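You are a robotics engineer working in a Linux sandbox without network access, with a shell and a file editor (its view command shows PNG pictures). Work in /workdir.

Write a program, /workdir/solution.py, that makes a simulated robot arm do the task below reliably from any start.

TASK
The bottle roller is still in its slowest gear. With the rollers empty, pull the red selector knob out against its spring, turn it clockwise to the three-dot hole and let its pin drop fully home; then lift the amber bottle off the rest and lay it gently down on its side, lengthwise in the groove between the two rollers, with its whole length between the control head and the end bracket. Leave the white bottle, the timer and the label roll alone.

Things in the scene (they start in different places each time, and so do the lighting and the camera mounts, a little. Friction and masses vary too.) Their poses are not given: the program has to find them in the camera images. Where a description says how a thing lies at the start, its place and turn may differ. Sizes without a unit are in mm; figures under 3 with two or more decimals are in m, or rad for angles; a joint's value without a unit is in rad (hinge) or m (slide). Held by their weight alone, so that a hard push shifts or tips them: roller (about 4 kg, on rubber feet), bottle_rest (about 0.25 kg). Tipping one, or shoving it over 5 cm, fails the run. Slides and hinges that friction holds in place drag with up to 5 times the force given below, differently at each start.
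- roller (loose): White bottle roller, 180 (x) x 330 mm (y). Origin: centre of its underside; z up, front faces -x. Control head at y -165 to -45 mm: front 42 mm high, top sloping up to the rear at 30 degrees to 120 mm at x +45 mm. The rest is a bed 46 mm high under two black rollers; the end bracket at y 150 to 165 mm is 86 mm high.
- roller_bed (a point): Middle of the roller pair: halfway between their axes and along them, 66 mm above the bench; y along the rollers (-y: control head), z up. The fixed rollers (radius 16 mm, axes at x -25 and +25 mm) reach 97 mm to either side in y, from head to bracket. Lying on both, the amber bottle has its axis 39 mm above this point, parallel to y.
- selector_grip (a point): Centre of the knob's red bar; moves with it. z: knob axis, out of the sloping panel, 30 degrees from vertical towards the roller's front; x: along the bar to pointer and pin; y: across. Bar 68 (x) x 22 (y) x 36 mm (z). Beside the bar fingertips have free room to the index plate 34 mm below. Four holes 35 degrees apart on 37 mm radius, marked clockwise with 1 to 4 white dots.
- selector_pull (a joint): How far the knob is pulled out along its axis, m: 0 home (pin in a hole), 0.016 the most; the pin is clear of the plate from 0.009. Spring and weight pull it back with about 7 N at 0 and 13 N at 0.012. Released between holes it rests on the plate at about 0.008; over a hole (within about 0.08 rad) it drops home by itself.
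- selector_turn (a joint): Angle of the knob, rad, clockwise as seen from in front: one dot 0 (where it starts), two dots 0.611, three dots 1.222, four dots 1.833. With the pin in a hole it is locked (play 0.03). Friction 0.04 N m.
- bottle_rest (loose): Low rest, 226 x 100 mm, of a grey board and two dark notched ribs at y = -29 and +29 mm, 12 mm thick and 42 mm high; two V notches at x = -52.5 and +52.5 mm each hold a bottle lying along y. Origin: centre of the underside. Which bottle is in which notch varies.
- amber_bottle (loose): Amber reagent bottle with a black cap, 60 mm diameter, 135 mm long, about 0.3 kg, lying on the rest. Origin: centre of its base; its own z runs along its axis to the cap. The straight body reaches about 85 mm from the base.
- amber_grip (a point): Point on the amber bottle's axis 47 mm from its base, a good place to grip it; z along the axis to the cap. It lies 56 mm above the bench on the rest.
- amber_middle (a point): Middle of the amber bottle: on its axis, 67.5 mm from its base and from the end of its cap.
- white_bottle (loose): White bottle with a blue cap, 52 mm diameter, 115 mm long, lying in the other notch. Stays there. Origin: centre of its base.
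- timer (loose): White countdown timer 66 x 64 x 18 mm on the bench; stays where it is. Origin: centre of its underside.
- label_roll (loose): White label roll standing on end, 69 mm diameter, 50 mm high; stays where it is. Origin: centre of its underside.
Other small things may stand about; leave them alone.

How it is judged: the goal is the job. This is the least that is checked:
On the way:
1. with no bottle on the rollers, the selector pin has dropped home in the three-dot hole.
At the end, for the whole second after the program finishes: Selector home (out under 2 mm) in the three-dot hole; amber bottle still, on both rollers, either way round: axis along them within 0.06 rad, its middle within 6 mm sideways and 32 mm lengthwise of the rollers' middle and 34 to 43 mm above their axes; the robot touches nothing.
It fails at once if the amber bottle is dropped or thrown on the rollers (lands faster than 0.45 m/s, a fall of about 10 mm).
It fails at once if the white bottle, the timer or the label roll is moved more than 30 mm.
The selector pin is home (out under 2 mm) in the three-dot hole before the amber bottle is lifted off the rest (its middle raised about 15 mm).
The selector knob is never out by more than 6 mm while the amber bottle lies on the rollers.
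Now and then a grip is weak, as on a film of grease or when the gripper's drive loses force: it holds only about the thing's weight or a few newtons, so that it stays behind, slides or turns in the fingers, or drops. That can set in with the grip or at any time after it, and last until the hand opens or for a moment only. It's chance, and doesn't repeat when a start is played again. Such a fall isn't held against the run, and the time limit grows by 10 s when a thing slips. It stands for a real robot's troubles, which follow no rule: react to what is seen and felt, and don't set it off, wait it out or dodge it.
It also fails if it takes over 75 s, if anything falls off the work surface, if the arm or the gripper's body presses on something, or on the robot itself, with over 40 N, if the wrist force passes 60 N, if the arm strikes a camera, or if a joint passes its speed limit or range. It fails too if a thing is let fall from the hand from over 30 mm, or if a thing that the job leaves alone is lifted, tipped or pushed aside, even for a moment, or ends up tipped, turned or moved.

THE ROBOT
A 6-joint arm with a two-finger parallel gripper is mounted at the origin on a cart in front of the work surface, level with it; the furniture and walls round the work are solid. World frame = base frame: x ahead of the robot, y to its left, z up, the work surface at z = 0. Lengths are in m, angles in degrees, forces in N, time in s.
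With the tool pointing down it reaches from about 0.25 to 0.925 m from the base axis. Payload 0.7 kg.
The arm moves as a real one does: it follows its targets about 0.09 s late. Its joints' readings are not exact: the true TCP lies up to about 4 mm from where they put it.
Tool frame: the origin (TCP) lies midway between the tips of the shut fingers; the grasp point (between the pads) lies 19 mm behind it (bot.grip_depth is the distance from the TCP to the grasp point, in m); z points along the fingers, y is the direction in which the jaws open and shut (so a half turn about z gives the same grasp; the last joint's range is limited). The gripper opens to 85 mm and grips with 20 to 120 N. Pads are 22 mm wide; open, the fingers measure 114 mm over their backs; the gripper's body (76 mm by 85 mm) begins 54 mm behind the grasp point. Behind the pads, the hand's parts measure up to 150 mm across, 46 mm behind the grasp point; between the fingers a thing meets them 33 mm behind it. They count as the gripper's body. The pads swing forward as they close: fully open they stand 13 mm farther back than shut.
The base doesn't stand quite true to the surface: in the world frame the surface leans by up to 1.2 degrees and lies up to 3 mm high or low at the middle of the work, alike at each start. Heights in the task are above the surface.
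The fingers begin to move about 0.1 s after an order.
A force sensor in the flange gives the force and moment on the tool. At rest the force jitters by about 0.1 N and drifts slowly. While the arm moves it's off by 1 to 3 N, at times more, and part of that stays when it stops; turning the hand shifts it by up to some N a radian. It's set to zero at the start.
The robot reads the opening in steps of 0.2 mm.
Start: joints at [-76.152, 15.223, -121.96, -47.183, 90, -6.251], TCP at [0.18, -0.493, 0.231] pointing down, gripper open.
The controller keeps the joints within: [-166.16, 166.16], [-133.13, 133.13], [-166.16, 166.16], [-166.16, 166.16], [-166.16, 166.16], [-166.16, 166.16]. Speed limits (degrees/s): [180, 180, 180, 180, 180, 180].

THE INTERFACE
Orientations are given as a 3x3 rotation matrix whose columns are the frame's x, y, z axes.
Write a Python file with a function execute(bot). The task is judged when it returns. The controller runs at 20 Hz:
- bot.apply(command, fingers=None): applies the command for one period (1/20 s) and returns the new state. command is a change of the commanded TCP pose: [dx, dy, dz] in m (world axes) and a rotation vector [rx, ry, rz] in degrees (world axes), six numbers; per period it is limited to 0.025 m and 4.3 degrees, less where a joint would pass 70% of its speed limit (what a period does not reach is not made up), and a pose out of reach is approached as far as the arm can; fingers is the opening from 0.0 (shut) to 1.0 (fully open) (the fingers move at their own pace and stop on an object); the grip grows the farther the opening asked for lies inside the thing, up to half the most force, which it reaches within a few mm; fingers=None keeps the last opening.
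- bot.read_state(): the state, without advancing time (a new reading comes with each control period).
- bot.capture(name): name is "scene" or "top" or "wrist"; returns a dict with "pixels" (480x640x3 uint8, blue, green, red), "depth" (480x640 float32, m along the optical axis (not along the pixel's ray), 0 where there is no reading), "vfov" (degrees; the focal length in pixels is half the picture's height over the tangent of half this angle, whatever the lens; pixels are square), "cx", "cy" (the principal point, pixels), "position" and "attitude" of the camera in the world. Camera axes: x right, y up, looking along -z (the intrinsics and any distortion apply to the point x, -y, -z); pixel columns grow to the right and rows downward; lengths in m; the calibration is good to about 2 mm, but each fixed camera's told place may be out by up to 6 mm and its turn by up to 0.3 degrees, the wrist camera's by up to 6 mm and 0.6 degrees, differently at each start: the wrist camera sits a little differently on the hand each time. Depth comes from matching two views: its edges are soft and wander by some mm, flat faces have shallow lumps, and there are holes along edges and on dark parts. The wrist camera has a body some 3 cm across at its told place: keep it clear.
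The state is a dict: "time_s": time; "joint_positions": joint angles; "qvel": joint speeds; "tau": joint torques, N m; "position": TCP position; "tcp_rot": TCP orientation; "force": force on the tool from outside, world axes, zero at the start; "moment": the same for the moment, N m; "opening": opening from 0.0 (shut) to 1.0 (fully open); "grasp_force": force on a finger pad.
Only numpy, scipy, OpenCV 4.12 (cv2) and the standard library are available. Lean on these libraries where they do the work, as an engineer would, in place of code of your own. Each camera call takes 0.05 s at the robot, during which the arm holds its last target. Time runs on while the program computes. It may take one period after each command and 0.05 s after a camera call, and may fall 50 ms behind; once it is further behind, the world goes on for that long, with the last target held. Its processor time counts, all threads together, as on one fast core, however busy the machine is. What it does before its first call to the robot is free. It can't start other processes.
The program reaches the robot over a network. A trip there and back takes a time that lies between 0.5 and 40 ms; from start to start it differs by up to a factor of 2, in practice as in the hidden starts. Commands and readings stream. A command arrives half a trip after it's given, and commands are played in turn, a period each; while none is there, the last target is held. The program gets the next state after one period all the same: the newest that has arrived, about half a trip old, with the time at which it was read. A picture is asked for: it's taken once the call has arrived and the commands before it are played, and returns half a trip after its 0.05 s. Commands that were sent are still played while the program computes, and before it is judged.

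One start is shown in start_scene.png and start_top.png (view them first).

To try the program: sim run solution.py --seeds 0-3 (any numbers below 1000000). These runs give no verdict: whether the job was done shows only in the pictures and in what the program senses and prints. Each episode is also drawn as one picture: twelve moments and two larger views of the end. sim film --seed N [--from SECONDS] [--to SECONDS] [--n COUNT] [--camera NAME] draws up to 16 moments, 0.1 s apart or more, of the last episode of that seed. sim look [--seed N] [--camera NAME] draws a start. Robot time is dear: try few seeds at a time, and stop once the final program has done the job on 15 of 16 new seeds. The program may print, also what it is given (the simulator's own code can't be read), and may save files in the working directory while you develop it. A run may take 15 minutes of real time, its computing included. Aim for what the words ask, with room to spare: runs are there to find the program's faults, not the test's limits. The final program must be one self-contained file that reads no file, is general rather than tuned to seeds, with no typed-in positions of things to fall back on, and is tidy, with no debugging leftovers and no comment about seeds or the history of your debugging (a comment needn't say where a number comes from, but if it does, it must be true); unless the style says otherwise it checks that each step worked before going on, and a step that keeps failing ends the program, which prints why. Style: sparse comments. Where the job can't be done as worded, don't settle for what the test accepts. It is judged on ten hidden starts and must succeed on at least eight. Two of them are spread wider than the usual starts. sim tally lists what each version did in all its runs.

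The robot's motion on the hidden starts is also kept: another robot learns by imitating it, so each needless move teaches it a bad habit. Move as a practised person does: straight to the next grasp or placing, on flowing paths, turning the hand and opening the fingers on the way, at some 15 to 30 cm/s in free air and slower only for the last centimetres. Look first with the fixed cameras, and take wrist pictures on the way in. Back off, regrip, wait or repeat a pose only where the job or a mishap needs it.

View /workdir/start_scene.png

View /workdir/start_top.png

```bash
cd /workdir; ls -la; sim --help; sim run --help; sim look --help; sim film --help; nproc; python3 -V
```

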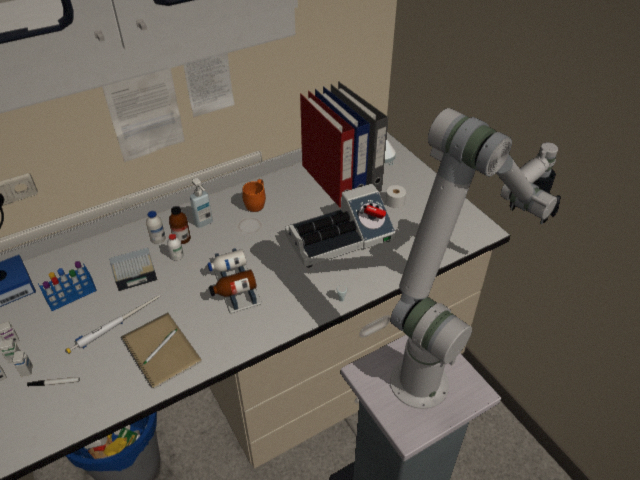

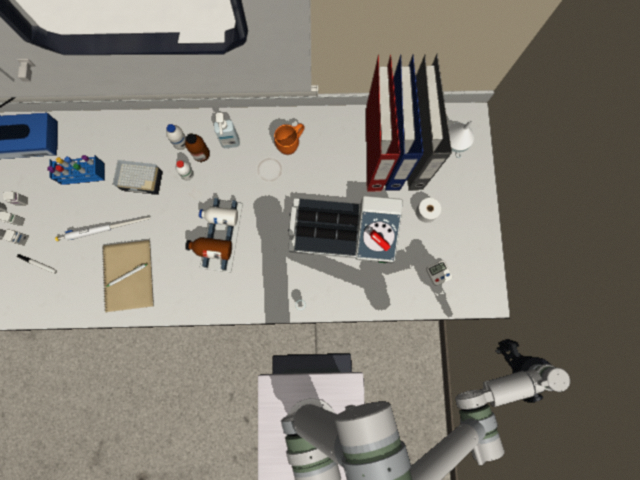

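```text
total 908
drwxr-xr-x  3 agent agent   4096 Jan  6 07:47 .
drwxr-xr-x 23 root  root    4096 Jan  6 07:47 ..
drwxr-xr-x  2 agent agent   4096 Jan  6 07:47 pics
-rw-r--r--  1 agent agent 487567 Jan  1  1970 start_scene.png
-rw-r--r--  1 agent agent 422286 Jan  1  1970 start_top.png
usage: sim [-h] {run,look,film,tally} ...

positional arguments:
  {run,look,film,tally}

options:
  -h, --help            show this help message and exit
usage: sim run [-h] [--seeds SEEDS] [--film] program

positional arguments:
  program

options:
  -h, --help     show this help message and exit
  --seeds SEEDS
  --film
usage: sim look [-h] [--seed SEED] [--camera CAMERA]

options:
  -h, --help       show this help message and exit
  --seed SEED
  --camera CAMERA
usage: sim film [-h] [--seed SEED] [--from START] [--to STOP] [--n N]
                [--camera CAMERA]

options:
  -h, --help       show this help message and exit
  --seed SEED
  --from START
  --to STOP
  --n N
  --camera CAMERA
4
Python 3.13.15
```

```bash
cd /workdir; mkdir -p data; cat > cap.py <<'E'
import numpy as np, pickle, os, time
def execute(bot):
    d={n:bot.capture(n) for n in ("top","scene","wrist")}
    d['state']=bot.read_state()
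    k=len(os.listdir('/workdir/data'))
    p='/workdir/data/s_%d.pkl'%(time.time()*1000)
    pickle.dump(d,open(p,'wb'))
    print(p,bot.grip_depth,[a for a in dir(bot) if a[0]!='_'])
    for n in ("top","scene","wrist"):
        print(n,{k:v for k,v in d[n].items() if k not in('pixels','depth')})
    print(d['state'])
E
time sim run cap.py --seeds 0-1; ls data pics; python3 -c "import matplotlib; print(1)"
```

```text
seed 0: ran (1.49 s)
  peaks (forces smoothed over 0.04 s; joint_speed as a share of its limit): {'wrist_N': 0.02, 'joint_speed': 0.0}
  printed:
    /workdir/data/s_1799221744442.pkl 0.0187 ['PlanningError', 'apply', 'capture', 'grip_depth', 'read_state']
    top {'vfov': 56.087965375058616, 'cx': 315.66559807055694, 'cy': 241.37029339232808, 'position': array([ 0.29781039, -0.02376377,  1.38409243]), 'attitude': array([[ 2.56731614e-03,  9.80882895e-01, -1.94582002e-01],
           [-9.99923821e-01,  1.68825507e-04, -1.23419560e-02],
           [-1.20731631e-02,  1.94598865e-01,  9.80808605e-01]])}
    scene {'vfov': 43.42932185635125, 'cx': 321.4688390857935, 'cy': 235.70461306576507, 'position': array([-0.65397753,  0.65122503,  1.42684109]), 'attitude': array([[-0.53432895,  0.58093391, -0.61401007],
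           [-0.84463379, -0.39527376,  0.36104351],
           [-0.03295965,  0.71152965,  0.70188262]])}
    wrist {'vfov': 57.70168237222857, 'cx': 318.0160262352968, 'cy': 242.0811583070045, 'position': array([ 0.20263558, -0.5681339 ,  0.37454841]), 'attitude': array([[-9.39347816e-01,  3.26711947e-01,  1.04331132e-01],
           [-3.42965617e-01, -8.94370396e-01, -2.87186664e-01],
           [-5.16638195e-04, -3.05550156e-01,  9.52175842e-01]])}
    {'time_s': 0.1833, 'joint_positions': array([ -76.15154433,   15.25231985, -121.98676856,  -47.16205377,
             90.00029309,   -6.25093159]), 'qvel': array([ 0.05993355,  0.06841081,  0.04080799, -0.11000049,  0.05694168,
            0.12807881]), 'tau': array([-7.23081020e-02, -2.21449114e+01,  1.19163429e+01, -2.55676551e+00,
           -2.52511469e-02, -1.19627902e-03]), 'position': array([ 0.18033592, -0.49271169,  0.23079037]), 'tcp_rot': array([[ 3.43649437e-01, -9.39097952e-01, -3.16847485e-04],
           [-9.39097056e-01, -3.43649549e-01,  1.30665004e-03],
           [-1.33595687e-03, -1.51479009e-04, -9.99999096e-01]]), 'force': array([ 0.11802164,  0.18122177, -0.00829435]), 'moment': array([-0.00415685,  0.00413489,  0.00199627]), 'grasp_force': 0.0, 'opening': 1.0003747072599531}
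seed 1: ran (1.48 s)
  peaks (forces smoothed over 0.04 s; joint_speed as a share of its limit): {'wrist_N': 0.02, 'joint_speed': 0.0}
  printed:
    /workdir/data/s_1799221744414.pkl 0.0187 ['PlanningError', 'apply', 'capture', 'grip_depth', 'read_state']
    top {'vfov': 56.087965375058616, 'cx': 315.66559807055694, 'cy': 241.37029339232808, 'position': array([ 0.29758225, -0.03438825,  1.37945441]), 'attitude': array([[-0.01904346,  0.98517688, -0.17048125],
           [-0.99975778, -0.02064499, -0.00762617],
           [-0.01103271,  0.17029473,  0.98533141]])}
    scene {'vfov': 43.42932185635125, 'cx': 321.4688390857935, 'cy': 235.70461306576507, 'position': array([-0.63780375,  0.66956936,  1.42976097]), 'attitude': array([[-0.50344928,  0.59677459, -0.6248191 ],
           [-0.86385625, -0.36194283,  0.35035664],
           [-0.01706485,  0.71614068,  0.69774731]])}
    wrist {'vfov': 57.70168237222857, 'cx': 318.0160262352968, 'cy': 242.0811583070045, 'position': array([ 0.20262817, -0.56813583,  0.37454913]), 'attitude': array([[-9.39347865e-01,  3.26712009e-01,  1.04330491e-01],
           [-3.42965481e-01, -8.94370414e-01, -2.87186771e-01],
           [-5.17262298e-04, -3.05550038e-01,  9.52175880e-01]])}
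    {'time_s': 0.1833, 'joint_positions': array([ -76.15164832,   15.25210126, -121.98673485,  -47.16201114,
             90.00034767,   -6.25094884]), 'qvel': array([-0.01139468, -0.09113844, -0.20337507, -0.14920679,  0.14800008,
           -0.07555178]), 'tau': array([-8.52521861e-02, -2.21691026e+01,  1.19209475e+01, -2.50122090e+00,
           -1.52667365e-02,  7.80006827e-03]), 'position': array([ 0.18033527, -0.49271217,  0.23079247]), 'tcp_rot': array([[ 3.43648016e-01, -9.39098473e-01, -3.15044425e-04],
           [-9.39097581e-01, -3.43648127e-01,  1.30332580e-03],
           [-1.33221570e-03, -1.52027870e-04, -9.99999101e-01]]), 'force': array([0.06771177, 0.09710709, 0.09610138]), 'moment': array([ 0.00272729, -0.00399452, -0.00647409]), 'grasp_force': 0.0, 'opening': 1.0003747072599531}
2 run
data:
s_1799221744414.pkl
s_1799221744442.pkl

pics:

real	0m6.097s
user	0m0.017s
sys	0m0.008s
Traceback (most recent call last):
  File "<string>", line 1, in <module>
    import matplotlib; print(1)
    ^^^^^^^^^^^^^^^^^
ModuleNotFoundError: No module named 'matplotlib'
```

```bash
cd /workdir; rm data/*; cat > cap.py <<'E'
import numpy as np, pickle, os, time
def execute(bot):
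    d={n:bot.capture(n) for n in ("top","scene")}
    d['top2']=bot.capture('top')
    d['state']=bot.read_state()
    p='/workdir/data/s_%d.pkl'%(abs(d['top']['position'][0])*1e8)
    pickle.dump(d,open(p,'wb'))
    print(p)
E
sim run cap.py --seeds 0-23 | grep -E "^seed|pkl" | paste - - | awk '{gsub(":","",$2); print "mv "$NF" data/seed"$2".pkl"}' | sh; ls data pics
cat > mont.py <<'E'
import pickle,cv2,numpy as np
for k in range(2):
    ims=[pickle.load(open(f'data/seed{i}.pkl','rb'))['top']['pixels'][60:360,100:560] for i in range(12*k,12*k+12)]
    cv2.imwrite(f'pics/m{k}.png',np.vstack([np.hstack(ims[i:i+4]) for i in range(0,12,4)]))
E
python3 mont.py
```

View /workdir/pics/m0.png

View /workdir/pics/m1.png

```text
data:
seed0.pkl
seed1.pkl
seed10.pkl
seed11.pkl
seed12.pkl
seed13.pkl
seed14.pkl
seed15.pkl
seed16.pkl
seed17.pkl
seed18.pkl
seed19.pkl
seed2.pkl
seed20.pkl
seed21.pkl
seed22.pkl
seed23.pkl
seed3.pkl
seed4.pkl
seed5.pkl
seed6.pkl
seed7.pkl
seed8.pkl
seed9.pkl

pics:
```

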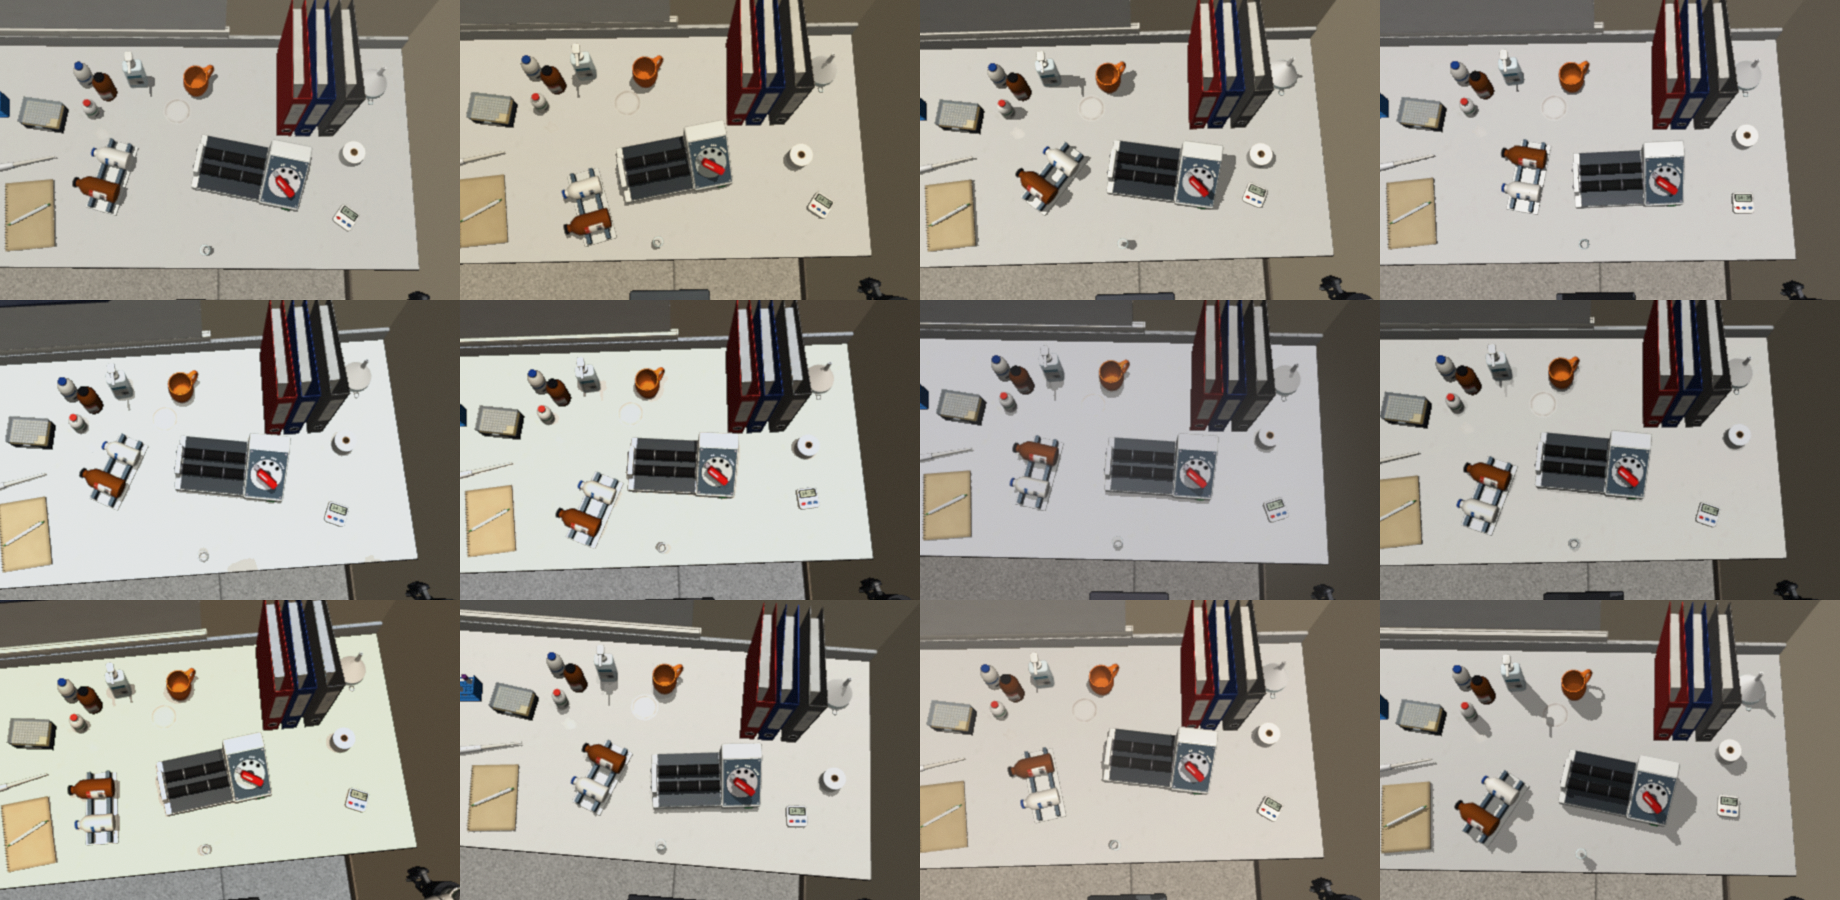

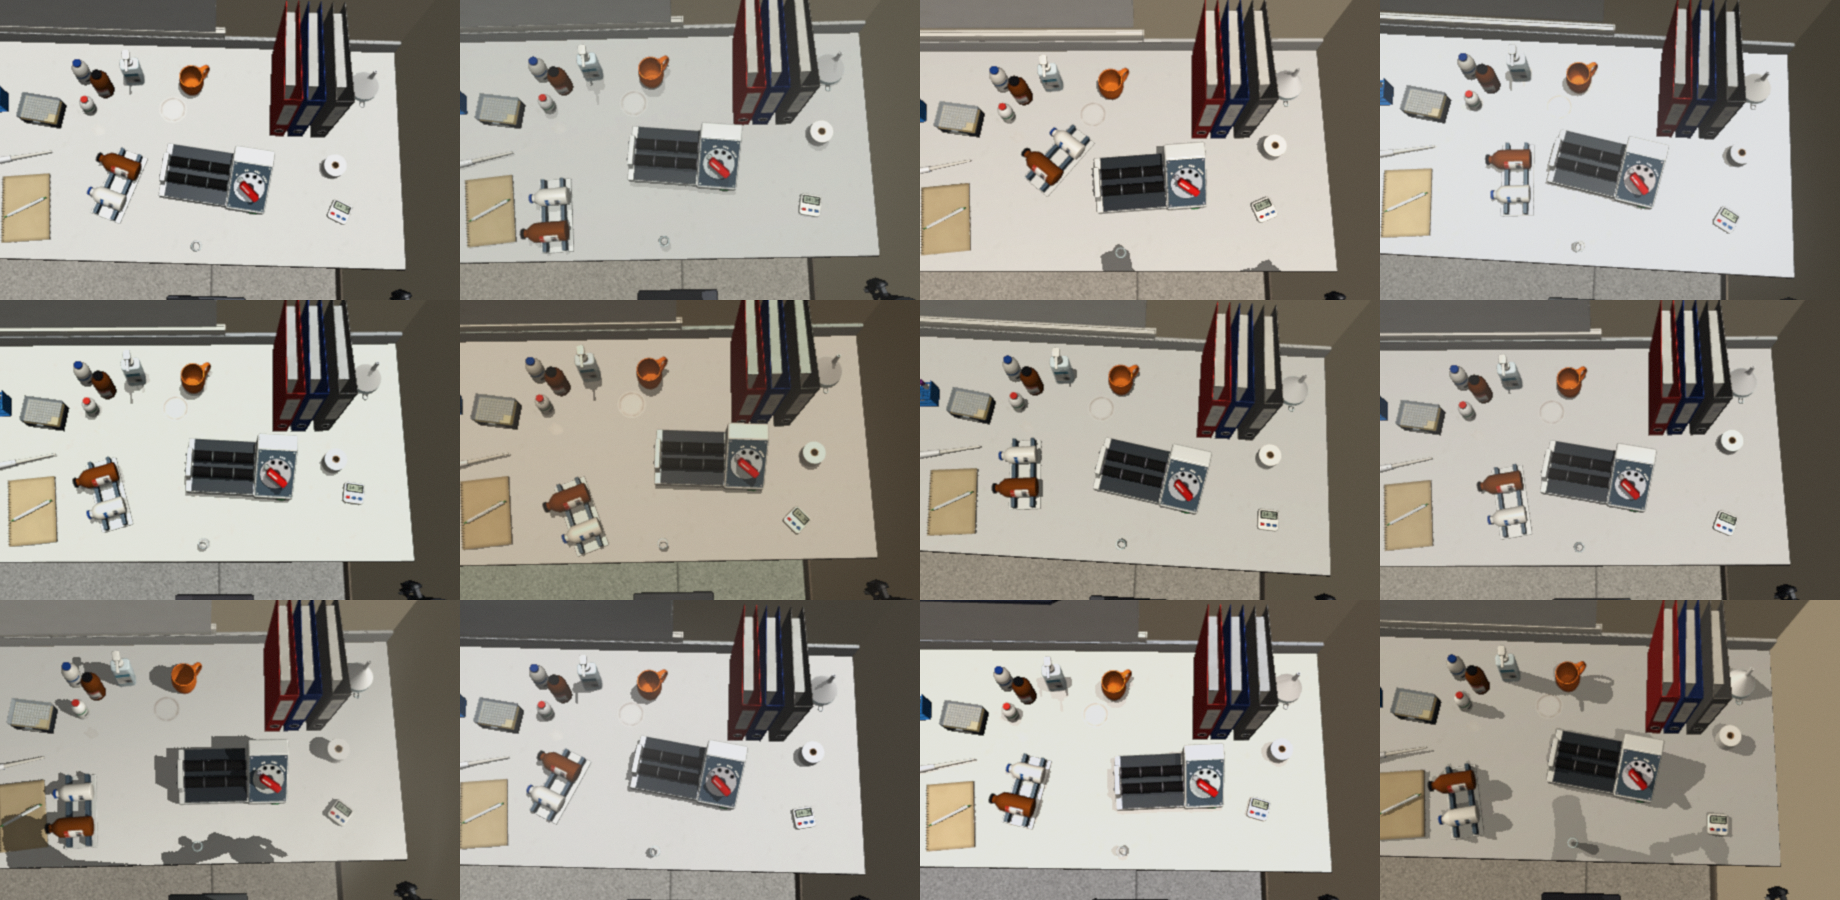

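```bash
cd /workdir; cat > util.py <<'E'
import pickle,cv2,numpy as np
def load(i): return pickle.load(open(f'data/seed{i}.pkl','rb'))
def cloud(c):
    h,w=c['depth'].shape; f=h/2/np.tan(np.radians(c['vfov'])/2)
    u,v=np.meshgrid(np.arange(w),np.arange(h)); d=c['depth']
    P=np.stack([(u-c['cx'])/f*d,-(v-c['cy'])/f*d,-d],-1)
    return P@c['attitude'].T+c['position']
def hm(c,lo=-0.01,hi=0.15):
    z=cloud(c)[...,2]
    im=cv2.applyColorMap(np.uint8(np.clip((z-lo)/(hi-lo),0,1)*255),cv2.COLORMAP_TURBO); im[c['depth']==0]=0
    return im
E
cat > v.py <<'E'
from util import *
rows=[]
for i in (0,6):
    d=load(i); c=d['top']
    s=np.s_[170:300,150:440]
    rows.append(np.hstack([cv2.resize(x[s],None,fx=3,fy=3,interpolation=cv2.INTER_NEAREST) for x in (c['pixels'],hm(c))]))
    c=d['scene'];s=np.s_[180:310,150:440]
    rows.append(np.hstack([cv2.resize(x[s],None,fx=3,fy=3,interpolation=cv2.INTER_NEAREST) for x in (c['pixels'],hm(c))]))
cv2.imwrite('pics/a.png',np.vstack(rows))
for i in range(24):
  d=load(i);o=[]
  for n in('top','scene'):
    c=d[n];P=cloud(c)[c['depth']>0]
    P=P[(P[:,0]>.3)&(P[:,0]<.8)&(abs(P[:,1])<.45)&(abs(P[:,2])<.025)]
    for t in(.012,.006,.004,.004):
        A=np.c_[P[:,0]-.5,P[:,1],np.ones(len(P))];k=np.linalg.lstsq(A,P[:,2],rcond=None)[0];r=P[:,2]-A@k;P=P[abs(r)<t]
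    o+=[np.degrees(k[0]),np.degrees(k[1]),k[2]*1e3,r.std()*1e3]
  print(i,np.round(o,2))
E
python3 v.py
```

View /workdir/pics/a.png

```text
0 [-0.02  0.82  2.75  2.1  -0.11  0.93  0.8   2.19]
1 [-0.15  1.02 -5.21  2.11  0.17  1.   -4.35  2.21]
2 [ 0.14  0.93  2.5   2.11  0.05  0.96 -2.34  2.22]
3 [-0.1   0.6   0.39  2.11  0.27  0.77  6.57  2.22]
4 [-0.16  0.84  0.84  2.1   0.12  0.99  3.31  2.22]
5 [-0.13  0.85  0.82  2.13 -0.05  0.54  6.32  2.21]
6 [0.05 0.66 1.91 2.12 0.39 0.81 8.79 2.22]
7 [ 0.29  0.84  3.42  2.09  0.08  0.96 -1.25  2.21]
8 [-0.09  0.87  4.02  2.12  0.25  0.75  6.52  2.21]
9 [ 0.03  0.77 -4.05  2.11  0.1   0.99 -1.53  2.22]
10 [-0.    1.14 -6.84  2.13  0.42  0.91  1.39  2.21]
11 [-0.3   0.82 -5.06  2.12  0.24  0.72  1.49  2.22]
12 [ 0.1   1.01 -2.92  2.12  0.31  0.75  4.15  2.21]
13 [0.2  0.87 8.47 2.11 0.12 0.87 7.95 2.21]
14 [-0.04  0.75  7.85  2.1   0.34  0.93  0.35  2.21]
15 [-0.17  0.93  0.5   2.1   0.44  1.   -4.83  2.19]
16 [-0.01  0.58  3.52  2.11 -0.01  0.9  -6.68  2.2 ]
17 [-0.13  0.85 -3.37  2.11  0.14  0.86  6.28  2.2 ]
18 [-0.    0.98 -8.43  2.12 -0.08  0.84  1.53  2.22]
19 [ 0.06  0.92 -2.06  2.11 -0.26  0.54 -0.93  2.2 ]
20 [-0.22  0.59  5.8   2.1   0.14  0.65  5.07  2.21]
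21 [ 0.14  1.04  8.6   2.12  0.33  1.03 11.12  2.2 ]
22 [ 0.13  0.93  5.02  2.12 -0.36  0.87 -5.    2.2 ]
23 [ 0.1   0.86 -3.53  2.13  0.2   0.92  1.33  2.21]
```

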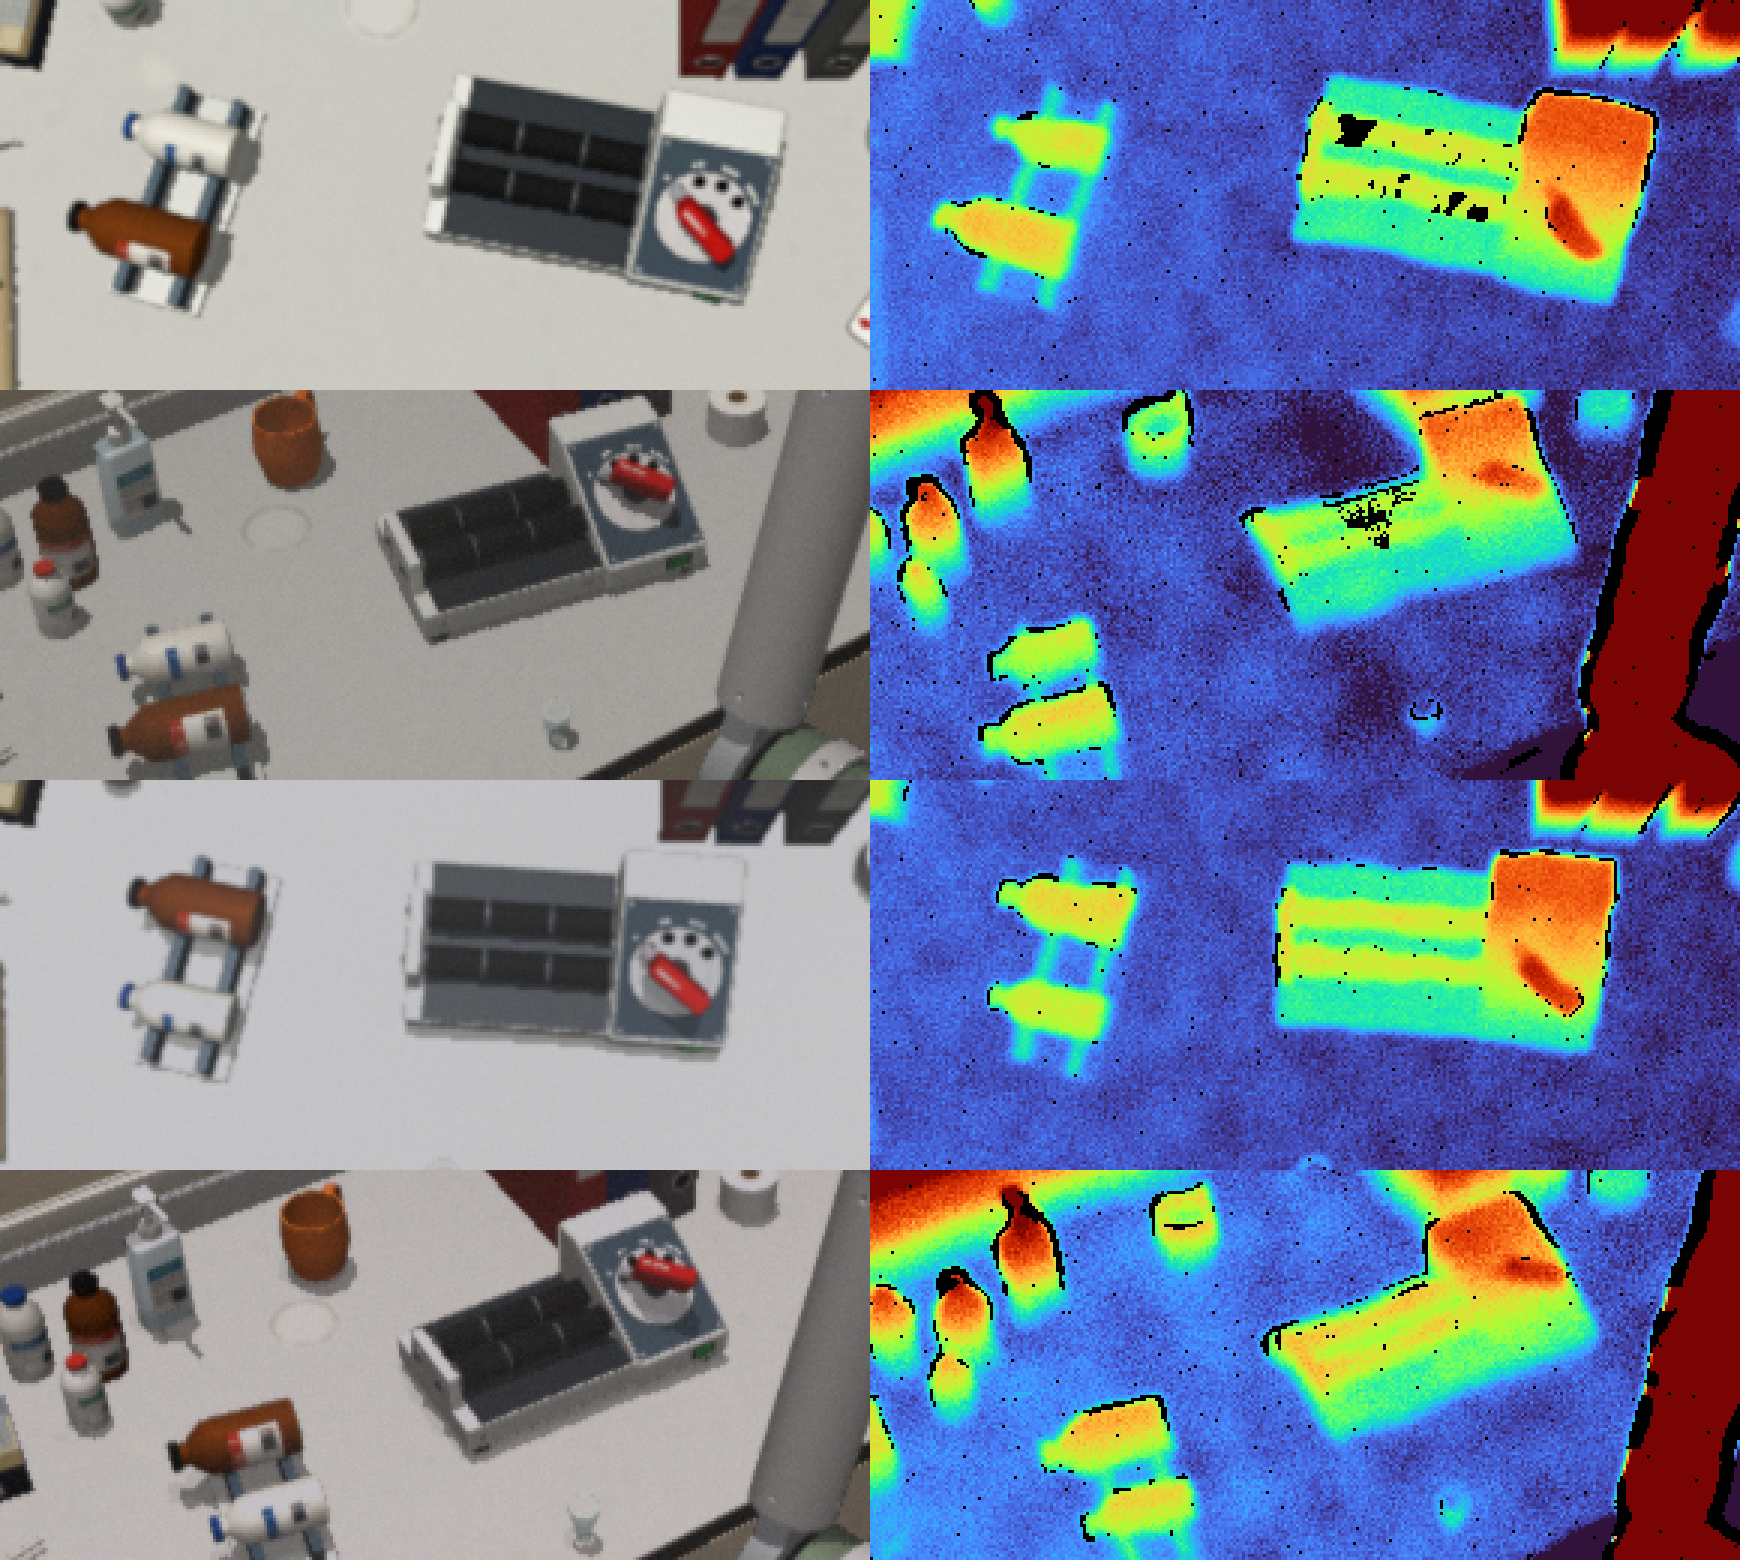

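```bash
cd /workdir; cat > p1.py <<'E'
from util import *
from scipy.optimize import least_squares
import time
def plane(P):
    P=P[(P[:,0]>.3)&(P[:,0]<.8)&(abs(P[:,1])<.45)&(abs(P[:,2])<.03)][::5]
    for t in(.012,.007,.005,.005):
        A=np.c_[P[:,:2],np.ones(len(P))];k=np.linalg.lstsq(A,P[:,2],rcond=None)[0];r=P[:,2]-A@k;P=P[abs(r)<t]
    return k
def box(p,lo,hi):
    lo=np.array(lo);hi=np.array(hi)
    q=np.abs(p-(lo+hi)/2)-(hi-lo)/2
    return np.linalg.norm(np.maximum(q,0),axis=1)+np.minimum(q.max(1),0)
def sdf(p):
    head=np.maximum(box(p,(-.09,-.165,-.1),(.09,-.045,.12)),-.5*(p[:,0]+.09)+.866*(p[:,2]-.042))
    bed=box(p,(-.09,-.1,-.1),(.09,.165,.046))
    br=box(p,(-.05,.15,0),(.05,.165,.086))
    ro=np.maximum(np.hypot(abs(p[:,0])-.025,p[:,2]-.066)-.016,abs(p[:,1]-.0525)-.0975)
    return np.minimum.reduce([head,bed,br,ro])
def loc(P,x):
    c,s=np.cos(x[2]),np.sin(x[2]);d=P-[x[0],x[1],0]
    return np.c_[c*d[:,0]+s*d[:,1],-s*d[:,0]+c*d[:,1],d[:,2]]
if __name__=='__main__':
  allp=[];allc=[]
  for i in range(24):
    c=load(i)['top'];P=cloud(c);k=plane(P[c['depth']>0])
    n=np.array([-k[0],-k[1],1]);n/=np.linalg.norm(n);ex=np.cross([0,1,0],n);ex/=np.linalg.norm(ex);R=np.c_[ex,np.cross(n,ex),n]
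    P=(P-[0,0,k[2]])@R
    hsv=cv2.cvtColor(c['pixels'],cv2.COLOR_BGR2HSV).astype(int)
    red=((hsv[...,0]<5)|(hsv[...,0]>172))&(hsv[...,1]>140)&(hsv[...,2]>70)&(P[...,2]>.08)&(P[...,2]<.15)&(c['depth']>0)
    nl,lab,st,_=cv2.connectedComponentsWithStats(red.astype('u1'))
    o=[]
    for j in range(1,nl):
        if st[j,4]>40:
            m=lab==j;q=P[m].mean(0);o.append((hsv[m][:,2].mean(),q,st[j,4],np.median(hsv[m],0)))
    o.sort(key=lambda a:-a[0]);q=o[0][1]
    m=(np.hypot(P[...,0]-q[0],P[...,1]-q[1]-.1)<.21)&(P[...,2]>.02)&(P[...,2]<.15)&(c['depth']>0)
    r=least_squares(lambda x:sdf(loc(P[m&~red],x)),[q[0]+.03,q[1]+.105,0],loss='cauchy',f_scale=.003)
    print(i,np.round(r.x[:2],3),np.round(np.degrees(r.x[2]),1),np.round(loc(q[None],r.x)[0]*1e3,1),[(int(a[2]),a[3].tolist()) for a in o])
    allp.append(loc(P[m],r.x));allc.append(c['pixels'][m])
  p=np.vstack(allp);c=np.vstack(allc)
  im=np.zeros((900,1500,3),'u1')
  u=np.int32(450-p[:,1]*2000);v=np.int32(250-p[:,0]*2000);ok=(u>=0)&(u<900)&(v>=0)&(v<450);im[v[ok],u[ok]]=c[ok]
  im[v[ok]+450,u[ok]]=cv2.applyColorMap(np.uint8(p[ok,2]/.15*255),cv2.COLORMAP_TURBO)[:,0]
  for off,sel in((400,abs(p[:,1]+.105)<.05),(800,abs(p[:,1]-.05)<.07)):
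    u=np.int32(1200+p[:,0]*2000);v=np.int32(off-p[:,2]*2000);ok=sel&(u<1500)&(u>900);im[v[ok],u[ok]]=np.maximum(c[ok],60)
  cv2.imwrite('pics/a.png',im)
E
python3 p1.py
```

View /workdir/pics/a.png

```text
0 [ 0.597 -0.108] -12.6 [ -41.4 -106.9  123.3] [(174, [1.0, 221.5, 173.0]), (272, [1.0, 198.0, 79.0])]
1 [ 0.581 -0.018] 9.6 [ -41.2 -106.4  123.6] [(184, [1.0, 225.0, 182.0])]
2 [ 0.573 -0.103] -10.1 [ -42.5 -106.   124.8] [(157, [1.0, 226.0, 168.0]), (128, [1.0, 202.0, 80.5]), (56, [1.0, 203.5, 79.0])]
3 [ 0.556 -0.117] 1.4 [ -42.2 -104.6  123.6] [(179, [1.0, 221.0, 167.0])]
4 [ 0.608 -0.077] -10.5 [ -42.3 -106.5  120.8] [(173, [0.0, 224.0, 202.0])]
5 [ 0.603 -0.043] -6.3 [ -40.8 -107.4  122.7] [(158, [1.0, 225.0, 198.0])]
6 [ 0.588 -0.1  ] -4.2 [ -42.5 -107.6  126.6] [(138, [0.0, 183.5, 169.5])]
7 [ 0.595 -0.031] -6.7 [ -43.  -105.7  124.2] [(178, [1.0, 228.0, 171.0])]
8 [ 0.571 -0.024] 5.6 [ -42.2 -105.2  122.8] [(166, [1.0, 228.5, 207.5])]
9 [ 0.573 -0.093] 5.3 [ -41.8 -107.   122.3] [(158, [1.0, 224.0, 155.0])]
10 [ 0.617 -0.112] -8.8 [ -42.3 -107.5  126.1] [(155, [1.0, 195.0, 182.0]), (68, [1.0, 174.0, 80.0])]
11 [ 0.551 -0.081] -12.1 [ -40.5 -107.1  121.5] [(170, [1.0, 224.0, 144.0]), (232, [1.0, 201.0, 79.0])]
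12 [ 0.567 -0.022] -9.0 [ -40.1 -107.4  124.2] [(172, [1.0, 222.5, 165.5])]
13 [ 0.613 -0.036] -6.0 [ -41.7 -105.2  123.1] [(152, [1.0, 194.0, 181.0])]
14 [ 0.566 -0.055] 3.8 [ -41.7 -105.8  121.8] [(166, [1.0, 224.0, 203.0]), (71, [1.0, 201.0, 80.0])]
15 [ 0.598 -0.037] -11.9 [ -41.6 -109.1  122.3] [(153, [0.0, 182.0, 197.0])]
16 [ 0.586 -0.094] -3.8 [ -43.2 -105.5  120.8] [(164, [1.0, 225.0, 188.0])]
17 [ 0.604 -0.12 ] -4.1 [ -42.2 -102.9  124.2] [(171, [1.0, 196.0, 160.0])]
18 [ 0.58  -0.048] -10.3 [ -43.  -107.9  122. ] [(165, [1.0, 226.0, 158.0])]
19 [ 0.581 -0.021] -10.5 [ -42.3 -107.   124.1] [(151, [1.0, 207.0, 161.0])]
20 [ 0.567 -0.092] -0.2 [ -42.3 -106.9  120.6] [(154, [1.0, 209.0, 164.0]), (62, [1.0, 197.0, 78.5])]
21 [ 0.608 -0.061] -11.1 [ -40.1 -107.4  122.6] [(164, [1.0, 190.5, 170.0])]
22 [ 0.574 -0.117] 2.9 [ -43.  -106.9  120.1] [(161, [1.0, 224.0, 192.0])]
23 [ 0.599 -0.067] -10.1 [ -40.8 -106.1  123.3] [(151, [1.0, 225.0, 143.0]), (249, [2.0, 208.0, 96.0])]
```

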